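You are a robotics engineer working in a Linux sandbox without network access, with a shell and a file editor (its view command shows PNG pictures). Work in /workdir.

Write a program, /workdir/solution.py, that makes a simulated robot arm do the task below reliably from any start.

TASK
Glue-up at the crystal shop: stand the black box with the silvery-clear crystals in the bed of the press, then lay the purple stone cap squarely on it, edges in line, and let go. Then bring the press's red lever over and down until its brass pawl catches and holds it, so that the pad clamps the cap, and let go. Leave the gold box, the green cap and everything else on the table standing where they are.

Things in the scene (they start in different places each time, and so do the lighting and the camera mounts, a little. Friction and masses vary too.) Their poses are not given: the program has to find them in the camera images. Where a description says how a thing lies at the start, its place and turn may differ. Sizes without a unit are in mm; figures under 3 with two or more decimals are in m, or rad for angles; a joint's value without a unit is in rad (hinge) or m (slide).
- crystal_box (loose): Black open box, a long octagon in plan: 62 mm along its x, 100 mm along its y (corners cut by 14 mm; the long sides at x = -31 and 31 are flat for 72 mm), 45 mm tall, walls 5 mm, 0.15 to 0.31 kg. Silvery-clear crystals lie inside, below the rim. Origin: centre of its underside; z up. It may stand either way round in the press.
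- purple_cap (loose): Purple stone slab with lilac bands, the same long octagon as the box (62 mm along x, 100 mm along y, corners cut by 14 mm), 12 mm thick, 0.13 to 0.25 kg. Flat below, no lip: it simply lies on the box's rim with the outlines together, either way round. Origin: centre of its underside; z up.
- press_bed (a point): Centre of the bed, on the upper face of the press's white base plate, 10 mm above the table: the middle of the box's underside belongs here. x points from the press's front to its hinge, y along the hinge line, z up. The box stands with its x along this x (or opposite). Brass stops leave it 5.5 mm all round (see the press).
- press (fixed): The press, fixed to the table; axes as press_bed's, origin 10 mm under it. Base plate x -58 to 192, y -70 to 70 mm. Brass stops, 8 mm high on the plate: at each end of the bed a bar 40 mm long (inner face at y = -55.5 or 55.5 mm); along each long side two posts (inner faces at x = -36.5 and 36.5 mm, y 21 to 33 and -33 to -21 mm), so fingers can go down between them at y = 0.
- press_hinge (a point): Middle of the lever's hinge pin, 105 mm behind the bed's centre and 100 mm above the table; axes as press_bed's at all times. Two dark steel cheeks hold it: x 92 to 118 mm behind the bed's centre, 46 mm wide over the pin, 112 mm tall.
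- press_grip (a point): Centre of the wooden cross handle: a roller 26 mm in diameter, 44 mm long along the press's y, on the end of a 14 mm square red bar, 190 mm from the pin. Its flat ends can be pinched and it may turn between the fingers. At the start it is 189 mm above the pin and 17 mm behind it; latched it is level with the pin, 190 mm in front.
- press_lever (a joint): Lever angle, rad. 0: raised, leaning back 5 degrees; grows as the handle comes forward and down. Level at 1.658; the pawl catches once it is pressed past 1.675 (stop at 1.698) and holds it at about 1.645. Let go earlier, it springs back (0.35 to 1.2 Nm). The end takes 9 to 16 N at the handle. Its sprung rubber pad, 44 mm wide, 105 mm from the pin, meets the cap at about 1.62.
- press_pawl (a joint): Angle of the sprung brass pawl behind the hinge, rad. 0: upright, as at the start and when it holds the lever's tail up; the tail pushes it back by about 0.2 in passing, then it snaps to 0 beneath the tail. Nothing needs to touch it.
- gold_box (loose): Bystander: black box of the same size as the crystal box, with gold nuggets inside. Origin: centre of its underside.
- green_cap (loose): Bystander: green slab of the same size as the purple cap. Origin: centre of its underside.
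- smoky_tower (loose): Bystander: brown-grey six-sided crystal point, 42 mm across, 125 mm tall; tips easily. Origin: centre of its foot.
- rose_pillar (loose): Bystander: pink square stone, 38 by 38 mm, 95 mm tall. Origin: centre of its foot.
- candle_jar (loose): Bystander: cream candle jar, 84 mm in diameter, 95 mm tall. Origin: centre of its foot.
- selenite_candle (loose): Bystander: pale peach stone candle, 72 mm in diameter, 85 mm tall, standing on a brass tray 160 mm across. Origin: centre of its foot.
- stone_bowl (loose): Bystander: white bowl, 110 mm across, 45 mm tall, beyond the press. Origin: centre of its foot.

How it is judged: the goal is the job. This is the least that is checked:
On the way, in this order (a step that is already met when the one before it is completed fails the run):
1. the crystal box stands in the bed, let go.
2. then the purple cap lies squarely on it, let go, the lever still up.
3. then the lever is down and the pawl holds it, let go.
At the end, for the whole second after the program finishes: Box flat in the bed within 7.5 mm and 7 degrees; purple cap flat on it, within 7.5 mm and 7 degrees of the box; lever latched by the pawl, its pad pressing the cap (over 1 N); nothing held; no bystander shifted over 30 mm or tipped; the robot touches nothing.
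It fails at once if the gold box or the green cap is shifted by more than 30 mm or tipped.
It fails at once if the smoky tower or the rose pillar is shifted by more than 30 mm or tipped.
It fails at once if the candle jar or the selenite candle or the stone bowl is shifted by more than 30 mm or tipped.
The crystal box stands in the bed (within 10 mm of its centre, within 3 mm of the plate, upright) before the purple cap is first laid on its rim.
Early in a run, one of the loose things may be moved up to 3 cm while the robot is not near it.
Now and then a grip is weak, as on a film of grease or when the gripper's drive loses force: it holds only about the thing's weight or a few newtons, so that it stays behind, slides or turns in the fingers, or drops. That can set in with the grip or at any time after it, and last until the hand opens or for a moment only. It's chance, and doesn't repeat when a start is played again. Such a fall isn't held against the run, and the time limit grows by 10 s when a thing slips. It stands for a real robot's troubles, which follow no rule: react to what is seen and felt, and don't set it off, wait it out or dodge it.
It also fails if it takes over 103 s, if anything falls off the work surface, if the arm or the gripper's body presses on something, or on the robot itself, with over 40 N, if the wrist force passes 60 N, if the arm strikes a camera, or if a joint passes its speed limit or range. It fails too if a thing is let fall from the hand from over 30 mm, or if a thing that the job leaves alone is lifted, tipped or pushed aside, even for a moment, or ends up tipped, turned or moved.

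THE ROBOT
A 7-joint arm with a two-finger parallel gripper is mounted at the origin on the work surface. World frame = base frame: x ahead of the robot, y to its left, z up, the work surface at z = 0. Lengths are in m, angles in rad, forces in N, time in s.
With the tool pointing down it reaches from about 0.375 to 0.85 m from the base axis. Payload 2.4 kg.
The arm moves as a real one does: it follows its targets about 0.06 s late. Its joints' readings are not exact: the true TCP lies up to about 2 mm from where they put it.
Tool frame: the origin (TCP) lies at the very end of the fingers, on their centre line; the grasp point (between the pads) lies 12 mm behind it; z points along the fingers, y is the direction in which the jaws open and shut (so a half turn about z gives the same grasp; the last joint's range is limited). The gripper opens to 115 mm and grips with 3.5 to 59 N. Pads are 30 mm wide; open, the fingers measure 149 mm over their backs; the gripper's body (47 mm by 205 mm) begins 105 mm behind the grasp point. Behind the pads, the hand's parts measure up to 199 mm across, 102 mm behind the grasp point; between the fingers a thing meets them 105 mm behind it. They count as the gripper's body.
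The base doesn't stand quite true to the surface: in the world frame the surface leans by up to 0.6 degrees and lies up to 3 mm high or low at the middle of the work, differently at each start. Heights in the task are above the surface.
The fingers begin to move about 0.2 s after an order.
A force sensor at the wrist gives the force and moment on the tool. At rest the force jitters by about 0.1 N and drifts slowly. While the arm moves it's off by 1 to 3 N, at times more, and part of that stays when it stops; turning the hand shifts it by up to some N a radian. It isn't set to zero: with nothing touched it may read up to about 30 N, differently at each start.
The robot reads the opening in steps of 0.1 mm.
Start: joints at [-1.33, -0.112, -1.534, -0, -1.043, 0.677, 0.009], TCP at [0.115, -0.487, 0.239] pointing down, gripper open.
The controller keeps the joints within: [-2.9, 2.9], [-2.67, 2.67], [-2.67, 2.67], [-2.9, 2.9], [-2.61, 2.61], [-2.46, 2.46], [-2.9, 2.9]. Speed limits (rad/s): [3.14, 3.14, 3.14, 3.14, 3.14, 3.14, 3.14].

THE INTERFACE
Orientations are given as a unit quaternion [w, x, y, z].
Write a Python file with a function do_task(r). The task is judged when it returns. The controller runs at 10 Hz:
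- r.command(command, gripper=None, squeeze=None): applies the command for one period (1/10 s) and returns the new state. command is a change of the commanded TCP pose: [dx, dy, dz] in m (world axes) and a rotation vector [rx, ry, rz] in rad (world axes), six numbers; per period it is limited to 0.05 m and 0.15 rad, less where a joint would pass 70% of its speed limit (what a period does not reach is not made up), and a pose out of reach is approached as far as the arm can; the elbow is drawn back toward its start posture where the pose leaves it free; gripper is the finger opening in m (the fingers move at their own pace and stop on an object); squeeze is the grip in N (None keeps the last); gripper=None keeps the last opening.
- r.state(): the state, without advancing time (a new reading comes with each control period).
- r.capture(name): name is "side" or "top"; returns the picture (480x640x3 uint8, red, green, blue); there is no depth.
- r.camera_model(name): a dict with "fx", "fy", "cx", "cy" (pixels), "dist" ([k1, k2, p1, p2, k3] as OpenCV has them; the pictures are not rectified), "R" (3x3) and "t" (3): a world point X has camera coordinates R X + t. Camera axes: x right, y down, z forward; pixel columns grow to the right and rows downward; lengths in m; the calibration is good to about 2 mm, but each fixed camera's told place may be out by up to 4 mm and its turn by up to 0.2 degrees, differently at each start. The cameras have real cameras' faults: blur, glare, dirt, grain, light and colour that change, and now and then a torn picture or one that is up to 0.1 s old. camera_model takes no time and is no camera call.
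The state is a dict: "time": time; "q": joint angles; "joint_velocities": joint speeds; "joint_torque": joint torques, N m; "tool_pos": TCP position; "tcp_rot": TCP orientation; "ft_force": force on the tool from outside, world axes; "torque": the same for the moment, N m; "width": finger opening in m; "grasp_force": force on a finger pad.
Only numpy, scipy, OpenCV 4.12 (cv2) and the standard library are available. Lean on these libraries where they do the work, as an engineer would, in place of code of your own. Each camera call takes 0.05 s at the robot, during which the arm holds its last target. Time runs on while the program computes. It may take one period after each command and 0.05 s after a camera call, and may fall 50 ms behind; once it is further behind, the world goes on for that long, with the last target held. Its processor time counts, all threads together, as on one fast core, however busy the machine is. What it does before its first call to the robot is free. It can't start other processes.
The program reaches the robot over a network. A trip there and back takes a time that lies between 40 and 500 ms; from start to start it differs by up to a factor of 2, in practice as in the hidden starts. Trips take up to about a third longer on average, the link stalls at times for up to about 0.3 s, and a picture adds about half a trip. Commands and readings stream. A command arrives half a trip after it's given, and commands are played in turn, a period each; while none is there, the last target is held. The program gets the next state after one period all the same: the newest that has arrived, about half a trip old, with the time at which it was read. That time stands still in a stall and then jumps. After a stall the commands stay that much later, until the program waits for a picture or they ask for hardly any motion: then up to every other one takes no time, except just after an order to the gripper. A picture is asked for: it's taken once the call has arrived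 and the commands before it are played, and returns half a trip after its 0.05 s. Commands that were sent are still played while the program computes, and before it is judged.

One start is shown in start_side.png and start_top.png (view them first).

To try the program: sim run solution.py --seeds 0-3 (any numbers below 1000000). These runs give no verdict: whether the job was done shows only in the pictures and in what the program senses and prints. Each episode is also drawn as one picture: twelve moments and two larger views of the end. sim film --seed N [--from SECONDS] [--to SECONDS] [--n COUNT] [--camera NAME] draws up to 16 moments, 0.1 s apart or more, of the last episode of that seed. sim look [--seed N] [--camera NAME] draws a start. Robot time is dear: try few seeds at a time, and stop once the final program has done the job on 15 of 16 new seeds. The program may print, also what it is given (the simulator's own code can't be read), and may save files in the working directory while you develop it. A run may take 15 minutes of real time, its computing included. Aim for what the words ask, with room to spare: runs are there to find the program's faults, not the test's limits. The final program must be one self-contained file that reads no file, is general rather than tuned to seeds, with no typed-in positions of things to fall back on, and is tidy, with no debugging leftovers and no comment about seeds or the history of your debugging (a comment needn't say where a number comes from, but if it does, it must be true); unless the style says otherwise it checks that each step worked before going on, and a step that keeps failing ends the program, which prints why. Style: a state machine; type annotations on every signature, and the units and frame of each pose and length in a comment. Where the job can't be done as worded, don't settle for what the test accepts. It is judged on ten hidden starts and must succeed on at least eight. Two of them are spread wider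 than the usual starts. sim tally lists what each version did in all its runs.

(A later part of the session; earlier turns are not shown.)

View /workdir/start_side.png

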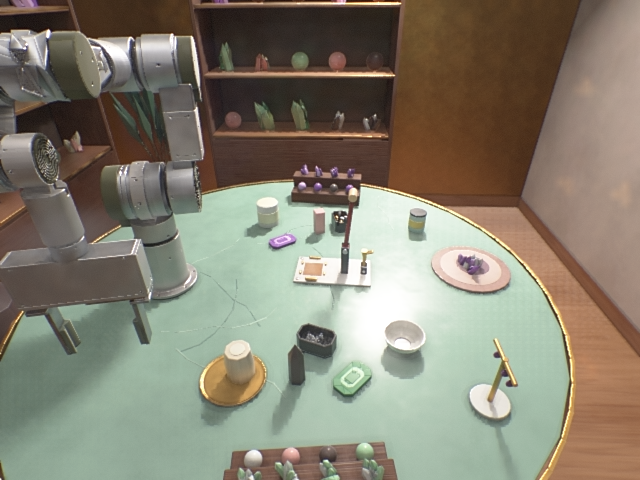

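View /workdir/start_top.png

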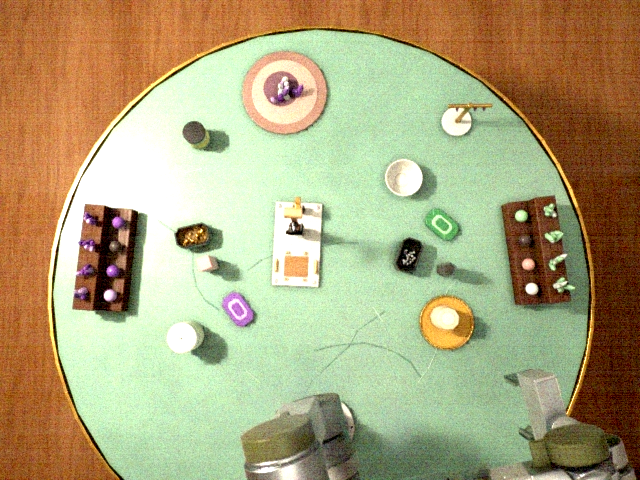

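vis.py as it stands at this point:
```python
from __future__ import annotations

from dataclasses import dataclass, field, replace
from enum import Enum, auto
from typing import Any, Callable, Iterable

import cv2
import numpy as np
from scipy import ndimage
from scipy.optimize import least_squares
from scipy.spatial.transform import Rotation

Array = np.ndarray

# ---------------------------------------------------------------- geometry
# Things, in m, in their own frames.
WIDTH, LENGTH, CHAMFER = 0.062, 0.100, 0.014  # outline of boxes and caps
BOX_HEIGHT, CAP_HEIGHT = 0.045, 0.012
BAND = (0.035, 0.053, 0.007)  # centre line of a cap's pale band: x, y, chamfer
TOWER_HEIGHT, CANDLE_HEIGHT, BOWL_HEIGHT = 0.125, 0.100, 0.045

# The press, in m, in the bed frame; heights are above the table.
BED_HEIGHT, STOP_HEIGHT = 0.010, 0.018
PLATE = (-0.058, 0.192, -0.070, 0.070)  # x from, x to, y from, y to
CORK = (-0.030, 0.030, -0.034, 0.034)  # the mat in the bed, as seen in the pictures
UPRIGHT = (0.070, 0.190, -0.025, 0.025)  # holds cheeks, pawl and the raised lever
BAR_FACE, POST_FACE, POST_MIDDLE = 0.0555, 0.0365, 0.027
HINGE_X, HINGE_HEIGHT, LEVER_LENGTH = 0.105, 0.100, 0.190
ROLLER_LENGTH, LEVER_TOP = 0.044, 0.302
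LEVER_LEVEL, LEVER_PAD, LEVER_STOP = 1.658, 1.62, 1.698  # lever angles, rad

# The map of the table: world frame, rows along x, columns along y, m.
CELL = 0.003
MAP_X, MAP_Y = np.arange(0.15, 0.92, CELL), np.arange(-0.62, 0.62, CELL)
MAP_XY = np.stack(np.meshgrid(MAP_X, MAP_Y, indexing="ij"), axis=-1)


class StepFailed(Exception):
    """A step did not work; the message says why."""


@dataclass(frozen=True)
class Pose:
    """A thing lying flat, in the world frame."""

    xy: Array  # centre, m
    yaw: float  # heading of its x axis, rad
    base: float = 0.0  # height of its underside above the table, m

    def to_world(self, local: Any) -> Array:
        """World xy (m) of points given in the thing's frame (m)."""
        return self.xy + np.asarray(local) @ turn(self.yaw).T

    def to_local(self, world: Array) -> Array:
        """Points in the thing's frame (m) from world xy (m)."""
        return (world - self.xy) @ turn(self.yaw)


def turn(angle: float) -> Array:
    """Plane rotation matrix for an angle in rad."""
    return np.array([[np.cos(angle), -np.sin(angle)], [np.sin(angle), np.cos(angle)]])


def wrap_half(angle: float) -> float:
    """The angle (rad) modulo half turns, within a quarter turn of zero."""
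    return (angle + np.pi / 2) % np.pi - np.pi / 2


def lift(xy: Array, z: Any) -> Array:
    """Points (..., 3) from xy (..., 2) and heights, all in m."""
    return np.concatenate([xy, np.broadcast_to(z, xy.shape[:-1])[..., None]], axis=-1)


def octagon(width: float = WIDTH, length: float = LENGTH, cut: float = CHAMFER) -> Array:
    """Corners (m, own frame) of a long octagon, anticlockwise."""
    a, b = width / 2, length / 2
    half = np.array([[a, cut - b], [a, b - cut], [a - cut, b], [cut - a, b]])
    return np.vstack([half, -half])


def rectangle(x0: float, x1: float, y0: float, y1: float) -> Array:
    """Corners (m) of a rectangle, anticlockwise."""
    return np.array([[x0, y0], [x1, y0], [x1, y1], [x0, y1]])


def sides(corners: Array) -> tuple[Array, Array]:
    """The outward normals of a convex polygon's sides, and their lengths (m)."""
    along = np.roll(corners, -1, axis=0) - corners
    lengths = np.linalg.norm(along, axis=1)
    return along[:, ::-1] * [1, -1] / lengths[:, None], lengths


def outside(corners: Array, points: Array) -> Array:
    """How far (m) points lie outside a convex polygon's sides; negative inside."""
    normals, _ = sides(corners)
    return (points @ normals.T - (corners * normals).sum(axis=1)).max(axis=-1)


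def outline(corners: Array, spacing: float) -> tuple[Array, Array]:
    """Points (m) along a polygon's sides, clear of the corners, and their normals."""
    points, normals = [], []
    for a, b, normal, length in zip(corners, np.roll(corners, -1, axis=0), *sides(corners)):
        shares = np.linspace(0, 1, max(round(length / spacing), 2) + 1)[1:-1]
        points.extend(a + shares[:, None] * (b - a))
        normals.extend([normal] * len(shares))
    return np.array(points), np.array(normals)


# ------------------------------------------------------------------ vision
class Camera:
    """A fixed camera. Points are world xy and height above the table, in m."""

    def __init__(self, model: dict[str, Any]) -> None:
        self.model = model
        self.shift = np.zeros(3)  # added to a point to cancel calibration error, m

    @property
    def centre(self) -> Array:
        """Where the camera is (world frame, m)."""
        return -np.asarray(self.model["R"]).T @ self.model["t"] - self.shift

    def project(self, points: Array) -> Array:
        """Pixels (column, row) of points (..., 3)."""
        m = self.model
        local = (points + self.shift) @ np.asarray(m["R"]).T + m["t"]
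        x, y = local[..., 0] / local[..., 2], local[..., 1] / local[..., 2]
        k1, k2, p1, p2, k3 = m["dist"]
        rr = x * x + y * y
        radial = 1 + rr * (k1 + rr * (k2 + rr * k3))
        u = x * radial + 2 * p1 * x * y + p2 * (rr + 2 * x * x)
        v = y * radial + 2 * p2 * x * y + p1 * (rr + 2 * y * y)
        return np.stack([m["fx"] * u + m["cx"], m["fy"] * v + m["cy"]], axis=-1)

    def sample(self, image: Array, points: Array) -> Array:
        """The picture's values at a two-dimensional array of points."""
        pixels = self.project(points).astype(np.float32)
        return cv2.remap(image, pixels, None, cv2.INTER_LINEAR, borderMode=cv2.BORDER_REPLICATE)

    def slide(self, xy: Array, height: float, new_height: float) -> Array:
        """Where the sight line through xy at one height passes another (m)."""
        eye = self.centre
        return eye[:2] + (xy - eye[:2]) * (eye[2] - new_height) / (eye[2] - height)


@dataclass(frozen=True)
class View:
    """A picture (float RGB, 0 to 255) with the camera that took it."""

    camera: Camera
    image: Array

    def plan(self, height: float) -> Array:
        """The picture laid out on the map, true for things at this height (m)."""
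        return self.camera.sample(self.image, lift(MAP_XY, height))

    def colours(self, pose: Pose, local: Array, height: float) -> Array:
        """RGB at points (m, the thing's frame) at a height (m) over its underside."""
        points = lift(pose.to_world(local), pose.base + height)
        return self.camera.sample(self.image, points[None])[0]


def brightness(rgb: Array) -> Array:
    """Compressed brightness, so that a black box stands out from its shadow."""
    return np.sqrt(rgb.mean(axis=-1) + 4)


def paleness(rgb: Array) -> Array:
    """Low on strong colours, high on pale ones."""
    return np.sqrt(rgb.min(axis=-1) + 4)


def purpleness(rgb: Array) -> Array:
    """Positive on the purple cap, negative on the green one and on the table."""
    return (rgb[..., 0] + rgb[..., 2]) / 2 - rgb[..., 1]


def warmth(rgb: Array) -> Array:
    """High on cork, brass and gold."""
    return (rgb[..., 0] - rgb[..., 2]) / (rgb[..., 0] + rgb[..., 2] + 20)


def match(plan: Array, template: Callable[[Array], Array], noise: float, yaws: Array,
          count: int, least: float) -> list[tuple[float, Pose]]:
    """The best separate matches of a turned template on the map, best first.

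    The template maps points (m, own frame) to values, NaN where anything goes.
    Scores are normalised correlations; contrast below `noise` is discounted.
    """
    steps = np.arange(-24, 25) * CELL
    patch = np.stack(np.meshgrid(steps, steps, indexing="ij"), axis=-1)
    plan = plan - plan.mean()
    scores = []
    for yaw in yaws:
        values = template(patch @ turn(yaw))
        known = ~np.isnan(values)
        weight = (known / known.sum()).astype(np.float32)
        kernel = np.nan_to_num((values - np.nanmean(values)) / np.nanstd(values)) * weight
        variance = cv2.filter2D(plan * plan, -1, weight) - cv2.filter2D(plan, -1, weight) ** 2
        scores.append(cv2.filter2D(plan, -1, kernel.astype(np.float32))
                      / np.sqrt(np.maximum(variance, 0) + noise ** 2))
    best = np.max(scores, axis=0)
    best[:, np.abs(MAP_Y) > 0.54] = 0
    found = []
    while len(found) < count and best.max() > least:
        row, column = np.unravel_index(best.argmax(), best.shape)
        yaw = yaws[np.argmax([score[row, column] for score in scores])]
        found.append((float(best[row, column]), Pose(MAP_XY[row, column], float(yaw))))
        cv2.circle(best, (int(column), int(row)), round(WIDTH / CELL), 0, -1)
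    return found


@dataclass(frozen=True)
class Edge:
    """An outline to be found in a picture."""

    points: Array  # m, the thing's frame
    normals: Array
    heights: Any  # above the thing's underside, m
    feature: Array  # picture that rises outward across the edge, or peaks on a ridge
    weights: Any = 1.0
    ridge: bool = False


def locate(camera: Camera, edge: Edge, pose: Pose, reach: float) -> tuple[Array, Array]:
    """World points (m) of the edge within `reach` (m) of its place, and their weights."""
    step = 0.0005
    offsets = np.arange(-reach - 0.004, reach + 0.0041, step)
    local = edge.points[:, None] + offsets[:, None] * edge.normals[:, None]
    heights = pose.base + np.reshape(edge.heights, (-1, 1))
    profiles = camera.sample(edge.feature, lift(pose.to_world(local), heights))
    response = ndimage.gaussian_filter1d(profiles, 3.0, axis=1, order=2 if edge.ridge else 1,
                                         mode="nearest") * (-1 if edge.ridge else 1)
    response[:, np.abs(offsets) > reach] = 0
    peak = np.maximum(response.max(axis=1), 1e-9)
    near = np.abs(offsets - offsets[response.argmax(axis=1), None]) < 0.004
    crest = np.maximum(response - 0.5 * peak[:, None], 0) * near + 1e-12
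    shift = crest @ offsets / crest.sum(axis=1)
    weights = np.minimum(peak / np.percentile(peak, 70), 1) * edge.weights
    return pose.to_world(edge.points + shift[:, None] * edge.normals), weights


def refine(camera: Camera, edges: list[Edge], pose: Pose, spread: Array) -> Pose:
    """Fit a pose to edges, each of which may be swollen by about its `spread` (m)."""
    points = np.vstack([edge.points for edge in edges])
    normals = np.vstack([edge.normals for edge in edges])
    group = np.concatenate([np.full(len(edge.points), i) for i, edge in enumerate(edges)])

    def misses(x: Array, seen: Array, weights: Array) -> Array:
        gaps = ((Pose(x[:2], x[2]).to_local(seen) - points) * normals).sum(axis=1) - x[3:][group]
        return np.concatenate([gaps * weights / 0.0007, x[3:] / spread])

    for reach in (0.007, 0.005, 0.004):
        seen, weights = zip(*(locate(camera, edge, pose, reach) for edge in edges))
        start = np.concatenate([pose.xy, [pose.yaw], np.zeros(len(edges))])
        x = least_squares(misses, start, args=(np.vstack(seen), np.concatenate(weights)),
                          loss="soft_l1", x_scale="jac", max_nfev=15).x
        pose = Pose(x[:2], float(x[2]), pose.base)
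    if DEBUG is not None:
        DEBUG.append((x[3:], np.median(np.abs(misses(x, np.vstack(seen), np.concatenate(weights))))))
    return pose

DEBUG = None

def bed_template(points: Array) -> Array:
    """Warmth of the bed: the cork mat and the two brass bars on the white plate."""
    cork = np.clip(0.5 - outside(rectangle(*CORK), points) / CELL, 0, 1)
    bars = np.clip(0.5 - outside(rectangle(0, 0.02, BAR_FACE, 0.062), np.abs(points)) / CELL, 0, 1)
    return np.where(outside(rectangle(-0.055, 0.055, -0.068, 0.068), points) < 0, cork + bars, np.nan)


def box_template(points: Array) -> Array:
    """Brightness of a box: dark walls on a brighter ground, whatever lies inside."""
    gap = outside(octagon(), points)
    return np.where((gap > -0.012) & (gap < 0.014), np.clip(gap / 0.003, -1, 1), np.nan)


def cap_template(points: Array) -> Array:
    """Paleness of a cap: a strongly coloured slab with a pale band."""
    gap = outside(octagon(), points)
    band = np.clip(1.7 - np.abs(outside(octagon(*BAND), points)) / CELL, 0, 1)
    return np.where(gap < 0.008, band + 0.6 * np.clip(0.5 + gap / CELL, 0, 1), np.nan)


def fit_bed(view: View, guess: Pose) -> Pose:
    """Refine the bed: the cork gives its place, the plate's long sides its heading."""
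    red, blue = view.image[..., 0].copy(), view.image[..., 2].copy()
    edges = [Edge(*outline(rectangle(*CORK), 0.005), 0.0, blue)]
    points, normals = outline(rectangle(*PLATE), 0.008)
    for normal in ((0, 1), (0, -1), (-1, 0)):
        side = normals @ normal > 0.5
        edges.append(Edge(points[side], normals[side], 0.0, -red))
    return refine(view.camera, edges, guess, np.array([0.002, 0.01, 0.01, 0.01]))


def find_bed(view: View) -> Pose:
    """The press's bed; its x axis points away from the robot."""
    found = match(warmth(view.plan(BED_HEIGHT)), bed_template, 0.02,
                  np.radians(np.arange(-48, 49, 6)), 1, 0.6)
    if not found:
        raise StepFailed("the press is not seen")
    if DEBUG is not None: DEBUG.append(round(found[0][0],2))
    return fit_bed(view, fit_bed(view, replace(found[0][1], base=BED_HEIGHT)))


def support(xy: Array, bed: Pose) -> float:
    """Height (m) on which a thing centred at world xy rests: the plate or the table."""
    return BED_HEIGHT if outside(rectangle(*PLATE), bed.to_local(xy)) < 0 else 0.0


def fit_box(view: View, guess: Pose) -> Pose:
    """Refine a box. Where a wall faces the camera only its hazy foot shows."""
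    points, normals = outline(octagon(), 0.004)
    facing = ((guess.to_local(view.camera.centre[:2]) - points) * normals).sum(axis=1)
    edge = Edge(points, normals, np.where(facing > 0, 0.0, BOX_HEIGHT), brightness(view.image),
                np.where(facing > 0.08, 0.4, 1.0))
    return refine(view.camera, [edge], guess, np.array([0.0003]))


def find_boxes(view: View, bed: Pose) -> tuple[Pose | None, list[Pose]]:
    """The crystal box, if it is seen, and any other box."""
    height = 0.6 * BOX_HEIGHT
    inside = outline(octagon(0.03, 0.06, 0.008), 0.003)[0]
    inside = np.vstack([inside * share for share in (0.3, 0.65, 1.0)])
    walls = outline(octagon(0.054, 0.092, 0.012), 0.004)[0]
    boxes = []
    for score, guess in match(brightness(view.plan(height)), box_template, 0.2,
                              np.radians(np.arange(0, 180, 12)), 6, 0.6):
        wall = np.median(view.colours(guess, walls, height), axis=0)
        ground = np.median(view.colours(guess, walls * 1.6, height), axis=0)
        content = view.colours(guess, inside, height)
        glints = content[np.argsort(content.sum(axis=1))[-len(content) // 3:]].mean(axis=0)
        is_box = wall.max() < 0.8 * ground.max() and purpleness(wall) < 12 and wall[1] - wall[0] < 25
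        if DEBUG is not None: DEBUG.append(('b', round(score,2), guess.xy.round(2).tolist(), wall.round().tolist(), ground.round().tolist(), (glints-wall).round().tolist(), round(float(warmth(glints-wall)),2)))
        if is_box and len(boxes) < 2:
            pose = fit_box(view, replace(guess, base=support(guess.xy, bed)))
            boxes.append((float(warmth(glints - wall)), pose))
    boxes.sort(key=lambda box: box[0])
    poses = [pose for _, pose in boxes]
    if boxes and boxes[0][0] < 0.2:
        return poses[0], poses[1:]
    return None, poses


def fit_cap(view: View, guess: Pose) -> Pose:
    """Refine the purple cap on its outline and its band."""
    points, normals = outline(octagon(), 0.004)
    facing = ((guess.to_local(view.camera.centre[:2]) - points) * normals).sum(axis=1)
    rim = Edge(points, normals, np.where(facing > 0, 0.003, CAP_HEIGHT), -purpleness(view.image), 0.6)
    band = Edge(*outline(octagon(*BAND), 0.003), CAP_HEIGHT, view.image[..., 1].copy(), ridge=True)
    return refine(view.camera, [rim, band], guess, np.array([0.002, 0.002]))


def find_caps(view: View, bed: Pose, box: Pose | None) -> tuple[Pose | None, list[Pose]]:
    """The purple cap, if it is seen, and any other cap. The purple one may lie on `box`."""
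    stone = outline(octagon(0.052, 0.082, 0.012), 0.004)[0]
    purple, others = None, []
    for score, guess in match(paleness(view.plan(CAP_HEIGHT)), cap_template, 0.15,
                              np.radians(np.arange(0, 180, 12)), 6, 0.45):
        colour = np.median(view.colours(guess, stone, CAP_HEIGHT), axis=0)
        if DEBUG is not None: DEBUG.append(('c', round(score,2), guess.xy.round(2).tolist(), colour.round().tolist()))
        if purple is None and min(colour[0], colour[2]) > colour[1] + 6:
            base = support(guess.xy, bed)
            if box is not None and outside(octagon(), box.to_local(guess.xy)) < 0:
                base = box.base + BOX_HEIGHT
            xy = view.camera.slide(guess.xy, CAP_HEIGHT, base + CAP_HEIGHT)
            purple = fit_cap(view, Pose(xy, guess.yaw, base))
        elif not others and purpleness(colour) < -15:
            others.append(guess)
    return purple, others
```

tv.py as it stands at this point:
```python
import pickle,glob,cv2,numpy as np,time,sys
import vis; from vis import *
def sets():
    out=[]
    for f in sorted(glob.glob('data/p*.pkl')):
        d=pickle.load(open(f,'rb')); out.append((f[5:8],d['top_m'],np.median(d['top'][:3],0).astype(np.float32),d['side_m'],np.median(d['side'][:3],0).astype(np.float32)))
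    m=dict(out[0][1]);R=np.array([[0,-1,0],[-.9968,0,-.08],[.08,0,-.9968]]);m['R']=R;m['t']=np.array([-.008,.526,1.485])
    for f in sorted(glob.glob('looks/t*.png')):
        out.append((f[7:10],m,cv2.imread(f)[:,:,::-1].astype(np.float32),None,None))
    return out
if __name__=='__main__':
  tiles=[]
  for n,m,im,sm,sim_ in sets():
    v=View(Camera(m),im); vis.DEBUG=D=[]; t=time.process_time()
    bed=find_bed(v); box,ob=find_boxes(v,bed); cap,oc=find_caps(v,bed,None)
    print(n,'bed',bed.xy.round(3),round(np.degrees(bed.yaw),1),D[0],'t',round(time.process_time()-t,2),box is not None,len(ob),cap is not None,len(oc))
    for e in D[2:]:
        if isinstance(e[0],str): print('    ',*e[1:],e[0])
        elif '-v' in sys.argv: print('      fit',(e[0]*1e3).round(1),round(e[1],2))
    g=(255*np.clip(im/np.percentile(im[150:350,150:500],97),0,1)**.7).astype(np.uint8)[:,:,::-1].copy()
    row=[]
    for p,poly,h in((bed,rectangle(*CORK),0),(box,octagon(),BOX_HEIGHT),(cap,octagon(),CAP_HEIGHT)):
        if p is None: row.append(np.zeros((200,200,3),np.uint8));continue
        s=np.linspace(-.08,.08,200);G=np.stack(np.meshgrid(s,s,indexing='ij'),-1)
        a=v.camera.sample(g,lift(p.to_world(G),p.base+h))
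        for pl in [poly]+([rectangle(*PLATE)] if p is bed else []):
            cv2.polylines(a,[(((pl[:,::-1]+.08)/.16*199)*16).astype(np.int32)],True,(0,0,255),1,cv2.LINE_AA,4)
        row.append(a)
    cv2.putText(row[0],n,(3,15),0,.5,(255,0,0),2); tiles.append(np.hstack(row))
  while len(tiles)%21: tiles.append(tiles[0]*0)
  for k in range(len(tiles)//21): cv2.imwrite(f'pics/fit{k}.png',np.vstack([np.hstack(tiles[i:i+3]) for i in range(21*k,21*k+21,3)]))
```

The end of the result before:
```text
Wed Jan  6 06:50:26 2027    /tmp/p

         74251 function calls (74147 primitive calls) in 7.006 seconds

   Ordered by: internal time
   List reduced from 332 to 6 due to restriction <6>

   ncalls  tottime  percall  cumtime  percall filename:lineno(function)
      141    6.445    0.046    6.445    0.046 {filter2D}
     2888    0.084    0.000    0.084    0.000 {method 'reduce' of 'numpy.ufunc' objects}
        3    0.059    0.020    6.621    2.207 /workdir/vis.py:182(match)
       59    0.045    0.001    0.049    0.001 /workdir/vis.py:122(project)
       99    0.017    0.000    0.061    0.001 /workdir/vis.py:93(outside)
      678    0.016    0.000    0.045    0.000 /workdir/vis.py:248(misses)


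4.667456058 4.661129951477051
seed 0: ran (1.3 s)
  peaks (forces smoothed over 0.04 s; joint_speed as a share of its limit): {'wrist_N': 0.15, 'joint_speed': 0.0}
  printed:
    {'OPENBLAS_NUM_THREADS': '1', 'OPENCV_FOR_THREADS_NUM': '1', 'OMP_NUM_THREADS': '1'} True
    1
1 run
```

```bash
cd /workdir; python - <<'E'
s=open('vis.py').read()
a=s.index('    steps = np.arange(-24');b=s.index('    found = []\n    while')
s=s[:a]+'''    half = 24  # cells
    steps = np.arange(-half, half + 1) * CELL
    patch = np.stack(np.meshgrid(steps, steps, indexing="ij"), axis=-1)
    plan = np.pad(plan - plan.mean(), half, mode="edge")
    scores = []
    for yaw in yaws:
        values = template(patch @ turn(yaw))
        weight = np.isfinite(values) / np.isfinite(values).sum()
        kernel = np.nan_to_num((values - np.nanmean(values)) / np.nanstd(values)) * weight
        product, mean, square = (cv2.matchTemplate(a, b.astype(np.float32), cv2.TM_CCORR)
                                 for a, b in ((plan, kernel), (plan, weight), (plan ** 2, weight)))
        scores.append(product / np.sqrt(np.maximum(square - mean ** 2, 0) + noise ** 2))
    best = np.max(scores, axis=0) * WORK_AREA
'''+s[b:]
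s=s.replace('''

class StepFailed''','''MAP_RADIUS = np.linalg.norm(MAP_XY, axis=-1)
WORK_AREA = (MAP_RADIUS > 0.30) & (MAP_RADIUS < 0.85) & (np.abs(MAP_XY[..., 1]) < 0.54)


class StepFailed''',1)
s=s.replace("BAND = (0.035, 0.053, 0.007)","BAND = (0.0325, 0.0505, 0.007)").replace("CORK = (-0.030, 0.030, -0.034, 0.034)","CORK = (-0.031, 0.031, -0.035, 0.035)")
s=s.replace("pose: Pose, spread: Array) -> Pose:","pose: Pose, spread: Array,\n           reaches: tuple[float, ...] = (0.007, 0.005, 0.004)) -> Pose:").replace("for reach in (0.007, 0.005, 0.004):","for reach in reaches:")
a=s.index('def fit_box');b=s.index('def find_boxes')
s=s[:a]+'''def fit_box(view: View, pose: Pose) -> Pose:
    """Refine a box on its rim. A wall that faces the camera merges with its
    reflection in the table, so it counts the less the more of it shows."""
    points, normals = outline(octagon(), 0.003)
    for feature, reaches in ((brightness(view.image), (0.016, 0.008)),
                             (view.image.mean(axis=-1), (0.005, 0.004))):
        facing = ((pose.to_local(view.camera.centre[:2]) - points) * normals).sum(axis=1)
        edge = Edge(points, normals, np.where(facing > 0, 0.0, BOX_HEIGHT), feature,
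                    1 / (1 + (np.maximum(facing, 0) / 0.06) ** 2))
        pose = refine(view.camera, [edge], pose, np.array([0.0002]), reaches)
    return pose


'''+s[b:]
a=s.index('def find_boxes');b=s.index('def fit_cap')
s=s[:a]+'''def find_boxes(view: View, bed: Pose) -> tuple[Pose | None, list[Pose]]:
    """The crystal box, if it is seen, and any other box."""
    height = 0.6 * BOX_HEIGHT
    inside = outline(octagon(0.036, 0.07, 0.008), 0.003)[0]
    inside = np.vstack([inside * share for share in (0.2, 0.4, 0.6, 0.8, 1.0)])
    walls = outline(octagon(0.054, 0.092, 0.012), 0.004)[0]
    boxes = []
    for score, guess in match(brightness(view.plan(height)), box_template, 0.2,
                              np.radians(np.arange(0, 180, 12)), 8, 0.5):
        wall = np.median(view.colours(guess, walls, height), axis=0)
        ground = np.median(view.colours(guess, walls * 1.6, height), axis=0)
        content = view.colours(guess, inside, height)
        content = content[np.argsort(content.sum(axis=1))]
        glints = content[-len(content) // 6:].mean(axis=0) - content[:len(content) // 3].mean(axis=0)
        black = wall.max() < 0.8 * ground.max() and np.ptp(wall) < 12 + 0.3 * (ground - wall).max()
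        if DEBUG is not None: DEBUG.append(('b', round(score,2), guess.xy.round(2).tolist(), wall.round().tolist(), ground.round().tolist(), (glints).round().tolist(), round(float(warmth(glints)),2),black))
        if black and glints.max() > 12 and abs(purpleness(wall)) < 16 and len(boxes) < 2:
            pose = fit_box(view, replace(guess, base=support(guess.xy, bed)))
            boxes.append((float(warmth(glints)), pose))
    boxes.sort(key=lambda box: box[0])
    poses = [pose for _, pose in boxes]
    if boxes and boxes[0][0] < 0.2:
        return poses[0], poses[1:]
    return None, poses


'''+s[b:]
a=s.index('def find_caps')
s=s[:a]+'''def find_slab(view: View, channel: int, has_colour: Callable[[Array], bool]) -> Pose | None:
    """A cap, roughly, that is dark in one colour channel and has the right colour."""
    stone = outline(octagon(0.052, 0.082, 0.012), 0.004)[0]
    plan = np.sqrt(view.plan(CAP_HEIGHT)[..., channel] + 4)
    for score, guess in match(plan, cap_template, 0.15, np.radians(np.arange(0, 180, 12)), 5, 0.4):
        if DEBUG is not None: DEBUG.append(('c%d'%channel, round(score,2), guess.xy.round(2).tolist(), np.median(view.colours(guess, stone, CAP_HEIGHT), axis=0).round().tolist()))
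        if has_colour(np.median(view.colours(guess, stone, CAP_HEIGHT), axis=0)):
            return guess
    return None


def find_cap(view: View, bed: Pose, box: Pose | None) -> Pose | None:
    """The purple cap, if it is seen. It may lie on the table, the plate or the box."""
    guess = find_slab(view, 1, lambda rgb: min(rgb[0], rgb[2]) > rgb[1] + 6)
    if guess is None:
        return None
    base = support(guess.xy, bed)
    if box is not None and outside(octagon(), box.to_local(guess.xy)) < 0:
        base = box.base + BOX_HEIGHT
    xy = view.camera.slide(guess.xy, CAP_HEIGHT, base + CAP_HEIGHT)
    return fit_cap(view, Pose(xy, guess.yaw, base))


def find_green_cap(view: View) -> Pose | None:
    """The green cap, roughly, if it is seen."""
    return find_slab(view, 0, lambda rgb: purpleness(rgb) < -20)
'''
a=s.index('def paleness');b=s.index('def purpleness');s=s[:a]+s[b:]
s=s.replace('"""Paleness of a cap: a strongly coloured slab with a pale band."""','"""Brightness of a cap: a dark slab with a pale band on a brighter ground."""')
open('vis.py','w').write(s)
t=open('tv.py').read()
t=t.replace("cap,oc=find_caps(v,bed,None)","cap=find_cap(v,bed,None);oc=[x for x in [find_green_cap(v)] if x]")
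open('tv.py','w').write(t)
E
python tv.py -v > out.txt; grep bed out.txt; grep -A12 -E "^(104|114|120|123|127|122) " out.txt | cut -c1-140; grep c1 out.txt | awk '{printf "%s ",$1}'
```

View /workdir/pics/fit0.png

View /workdir/pics/fit1.png

```text
p00 bed [0.464 0.082] 3.0 0.92 t 0.98 True 1 True 1
p01 bed [0.441 0.06 ] -14.1 0.92 t 0.76 True 1 True 1
p02 bed [ 0.553 -0.043] 0.1 0.89 t 0.67 True 1 True 1
p03 bed [0.484 0.062] -6.4 0.92 t 0.72 True 1 True 1
p04 bed [0.535 0.032] -14.7 0.92 t 0.67 True 1 True 1
p05 bed [0.445 0.023] -12.8 0.93 t 0.7 True 1 True 1
p06 bed [0.527 0.008] -7.5 0.93 t 0.69 True 1 True 1
p07 bed [0.481 0.023] -9.4 0.93 t 0.7 True 1 True 1
100 bed [0.45  0.051] 9.2 0.92 t 0.65 True 1 True 1
101 bed [ 0.593 -0.142] 2.3 0.91 t 0.69 True 1 True 1
102 bed [0.478 0.099] -6.7 0.92 t 0.72 True 1 True 1
103 bed [ 0.514 -0.029] 13.2 0.92 t 0.76 True 1 True 1
104 bed [ 0.545 -0.121] -4.9 0.93 t 0.83 True 1 True 1
105 bed [0.47  0.059] 14.9 0.91 t 1.02 True 0 True 1
106 bed [ 0.552 -0.046] 0.3 0.93 t 1.15 True 1 True 1
107 bed [0.585 0.086] 3.0 0.93 t 1.05 True 1 True 1
108 bed [ 0.523 -0.093] -6.7 0.92 t 0.94 True 1 True 1
109 bed [0.502 0.145] -6.9 0.91 t 1.04 True 1 True 1
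110 bed [0.48  0.038] 8.7 0.91 t 1.17 True 1 True 1
111 bed [0.501 0.079] -6.1 0.95 t 0.86 True 1 True 1
112 bed [0.458 0.114] -17.3 0.93 t 0.9 True 1 True 1
113 bed [ 0.524 -0.079] 3.9 0.91 t 0.85 True 1 True 1
114 bed [ 0.491 -0.022] 6.1 0.94 t 0.77 True 1 True 1
115 bed [0.539 0.096] 12.0 0.88 t 1.12 True 1 True 1
116 bed [ 0.517 -0.085] 10.2 0.88 t 0.83 True 1 True 0
117 bed [ 0.535 -0.08 ] -4.6 0.94 t 0.8 True 1 True 1
118 bed [ 0.524 -0.   ] 11.0 0.87 t 0.82 True 1 True 0
119 bed [0.57  0.043] -12.1 0.93 t 0.76 True 1 True 1
120 bed [ 0.502 -0.015] 6.2 0.92 t 0.87 True 1 True 1
121 bed [0.534 0.043] 3.6 0.94 t 0.7 True 1 True 1
122 bed [0.506 0.047] 6.8 0.93 t 0.88 True 1 True 1
123 bed [ 0.459 -0.046] -10.8 0.85 t 0.93 True 1 True 1
124 bed [ 0.558 -0.094] 8.8 0.94 t 1.11 True 1 False 1
125 bed [ 0.487 -0.081] -9.6 0.92 t 1.0 True 1 True 0
126 bed [ 0.445 -0.062] 17.1 0.91 t 1.07 True 1 True 1
127 bed [0.507 0.075] 13.6 0.94 t 0.89 True 1 True 1
128 bed [0.49  0.119] -2.9 0.93 t 0.71 True 1 True 0
129 bed [ 0.455 -0.107] -3.3 0.93 t 0.88 True 1 True 1
130 bed [0.481 0.008] -4.0 0.93 t 0.65 True 1 True 1
131 bed [ 0.469 -0.086] -12.8 0.93 t 0.63 True 1 True 1
104 bed [ 0.545 -0.121] -4.9 0.93 t 0.83 True 1 True 1
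      fit [ 0.5  0.9 -1.  -0.1] 0.37
     0.86 [0.62, -0.33] [3.0, 0.0, 0.0] [55.0, 72.0, 55.0] [68.0, 54.0, 19.0] 0.46 True b
      fit [-0.2] 0.44
      fit [0.] 0.28
     0.7 [0.56, 0.42] [47.0, 58.0, 47.0] [94.0, 112.0, 95.0] [39.0, 34.0, 37.0] 0.02 True b
      fit [-0.2] 0.33
      fit [-0.2] 0.18
     0.68 [0.37, -0.23] [32.0, 71.0, 35.0] [71.0, 89.0, 71.0] [69.0, 62.0, 61.0] 0.05 False b
     0.64 [0.54, -0.11] [115.0, 77.0, 48.0] [158.0, 139.0, 126.0] [24.0, 36.0, 45.0] -0.24 False b
     0.61 [0.44, 0.32] [88.0, 105.0, 85.0] [100.0, 121.0, 99.0] [31.0, 35.0, 32.0] -0.01 False b
     0.57 [0.31, 0.32] [50.0, 61.0, 43.0] [94.0, 113.0, 94.0] [21.0, 22.0, 21.0] -0.0 True b
     0.53 [0.69, -0.23] [53.0, 66.0, 51.0] [79.0, 91.0, 78.0] [21.0, 25.0, 22.0] -0.02 True b
--
114 bed [ 0.491 -0.022] 6.1 0.94 t 0.77 True 1 True 1
      fit [ 0.8  1.4 -0.5 -0.4] 0.38
     0.62 [0.5, -0.4] [0.0, 0.0, 0.0] [21.0, 33.0, 18.0] [52.0, 47.0, 42.0] 0.08 True b
      fit [0.3] 0.22
      fit [0.1] 0.21
     0.6 [0.49, -0.01] [72.0, 43.0, 16.0] [103.0, 93.0, 74.0] [19.0, 29.0, 34.0] -0.2 False b
     0.59 [0.29, -0.48] [6.0, 12.0, 0.0] [21.0, 32.0, 16.0] [18.0, 4.0, 1.0] 0.44 True b
      fit [0.2] 1.63
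      fit [-0.1] 0.61
     0.57 [0.25, 0.3] [8.0, 18.0, 4.0] [35.0, 49.0, 31.0] [2.0, 2.0, 2.0] 0.01 True b
     0.54 [0.68, 0.24] [29.0, 25.0, 29.0] [64.0, 81.0, 61.0] [71.0, 59.0, 64.0] 0.05 True b
     0.54 [0.68, -0.36] [13.0, 24.0, 10.0] [42.0, 57.0, 38.0] [5.0, 7.0, 5.0] 0.0 True b
     0.53 [0.41, 0.21] [0.0, 0.0, 0.0] [26.0, 38.0, 23.0] [61.0, 40.0, 17.0] 0.45 True b
--
120 bed [ 0.502 -0.015] 6.2 0.92 t 0.87 True 1 True 1
      fit [-0.2  1.1 -1.6 -0.9] 0.42
     0.9 [0.63, -0.33] [31.0, 34.0, 28.0] [113.0, 149.0, 124.0] [145.0, 148.0, 142.0] 0.01 True b
      fit [-3.3] 0.47
      fit [-0.9] 0.3
     0.72 [0.38, -0.21] [86.0, 100.0, 83.0] [135.0, 175.0, 147.0] [52.0, 44.0, 36.0] 0.14 True b
      fit [0.1] 1.11
      fit [0.1] 0.58
     0.6 [0.29, 0.33] [123.0, 148.0, 123.0] [184.0, 219.0, 199.0] [33.0, 35.0, 33.0] -0.0 True b
     0.59 [0.45, 0.35] [127.0, 142.0, 134.0] [206.0, 251.0, 219.0] [126.0, 143.0, 131.0] -0.02 True b
     0.56 [0.58, 0.34] [119.0, 186.0, 129.0] [201.0, 251.0, 215.0] [101.0, 39.0, 91.0] 0.05 False b
     0.55 [0.44, -0.44] [126.0, 163.0, 135.0] [139.0, 181.0, 149.0] [20.0, 22.0, 23.0] -0.06 False b
     0.54 [0.5, -0.0] [243.0, 202.0, 154.0] [255.0, 255.0, 250.0] [9.0, 42.0, 69.0] -0.62 False b
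--
122 bed [0.506 0.047] 6.8 0.93 t 0.88 True 1 True 1
      fit [ 0.  -0.5 -2.  -1.4] 0.3
     0.83 [0.56, -0.37] [0.0, 0.0, 0.0] [38.0, 55.0, 41.0] [47.0, 34.0, 12.0] 0.44 True b
      fit [-0.1] 0.23
      fit [0.] 0.11
     0.65 [0.38, 0.19] [35.0, 73.0, 39.0] [71.0, 91.0, 73.0] [59.0, 54.0, 51.0] 0.06 False b
     0.59 [0.5, 0.06] [109.0, 79.0, 57.0] [134.0, 125.0, 112.0] [17.0, 29.0, 35.0] -0.26 False b
     0.59 [0.5, 0.45] [27.0, 33.0, 26.0] [71.0, 88.0, 73.0] [41.0, 41.0, 39.0] 0.02 True b
      fit [-1.1] 0.39
      fit [-0.5] 0.38
     0.57 [0.45, -0.41] [38.0, 55.0, 41.0] [47.0, 66.0, 50.0] [9.0, 12.0, 9.0] 0.01 False b
     0.55 [0.3, 0.32] [36.0, 45.0, 31.0] [72.0, 93.0, 73.0] [15.0, 17.0, 15.0] 0.01 True b
     0.53 [0.29, -0.41] [53.0, 34.0, 0.0] [50.0, 57.0, 41.0] [10.0, 8.0, 0.0] 0.33 False b
--
123 bed [ 0.459 -0.046] -10.8 0.85 t 0.93 True 1 True 1
      fit [-0.1 -0.5 -1.7 -1.6] 0.34
     0.79 [0.5, -0.2] [17.0, 29.0, 22.0] [60.0, 83.0, 67.0] [51.0, 53.0, 51.0] -0.0 True b
      fit [-3.6] 0.71
      fit [-1.1] 0.42
     0.69 [0.62, 0.38] [17.0, 17.0, 6.0] [89.0, 122.0, 98.0] [75.0, 62.0, 31.0] 0.35 True b
      fit [-0.8] 0.31
      fit [-0.3] 0.24
     0.59 [0.37, -0.37] [64.0, 51.0, 12.0] [69.0, 80.0, 60.0] [32.0, 21.0, 2.0] 0.56 False b
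     0.57 [0.56, -0.36] [40.0, 76.0, 52.0] [61.0, 90.0, 72.0] [32.0, 30.0, 27.0] 0.06 False b
     0.56 [0.26, 0.3] [37.0, 57.0, 42.0] [65.0, 93.0, 74.0] [10.0, 10.0, 12.0] -0.05 True b
     0.55 [0.24, -0.45] [28.0, 46.0, 30.0] [47.0, 73.0, 54.0] [9.0, 12.0, 11.0] -0.06 True b
     0.52 [0.43, 0.33] [51.0, 75.0, 57.0] [78.0, 110.0, 86.0] [71.0, 90.0, 78.0] -0.04 False b
--
127 bed [0.507 0.075] 13.6 0.94 t 0.89 True 1 True 1
      fit [ 0.4 -0.5 -1.2 -0.8] 0.33
     0.73 [0.37, -0.22] [0.0, 0.0, 0.0] [24.0, 37.0, 27.0] [30.0, 15.0, 3.0] 0.5 True b
      fit [1.] 0.62
      fit [0.1] 0.24
     0.65 [0.54, 0.37] [0.0, 1.0, 1.0] [48.0, 61.0, 50.0] [40.0, 39.0, 39.0] 0.01 True b
      fit [-1.6] 0.49
      fit [-0.1] 0.16
     0.57 [0.62, 0.1] [78.0, 64.0, 55.0] [113.0, 99.0, 97.0] [66.0, 58.0, 57.0] 0.06 True b
     0.57 [0.25, -0.45] [17.0, 16.0, 0.0] [31.0, 38.0, 28.0] [24.0, 14.0, 2.0] 0.46 True b
     0.52 [0.37, -0.39] [25.0, 14.0, 4.0] [33.0, 44.0, 32.0] [12.0, 20.0, 14.0] -0.03 False b
     0.52 [0.56, -0.34] [6.0, 36.0, 11.0] [38.0, 53.0, 40.0] [50.0, 43.0, 43.0] 0.06 False b
     0.5 [0.17, 0.33] [13.0, 22.0, 14.0] [39.0, 52.0, 40.0] [5.0, 7.0, 6.0] -0.04 True b
0.77 0.77 0.68 0.73 0.75 0.71 0.62 0.78 0.8 0.63 0.78 0.81 0.69 0.78 0.71 0.65 0.72 0.56 0.64 0.81 0.81 0.68 0.47 0.7 0.74 0.56 0.67 0.77 0.52 0.78 0.79 0.65 0.47 0.81 0.72 0.75 0.61 0.75 0.79 0.61
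```

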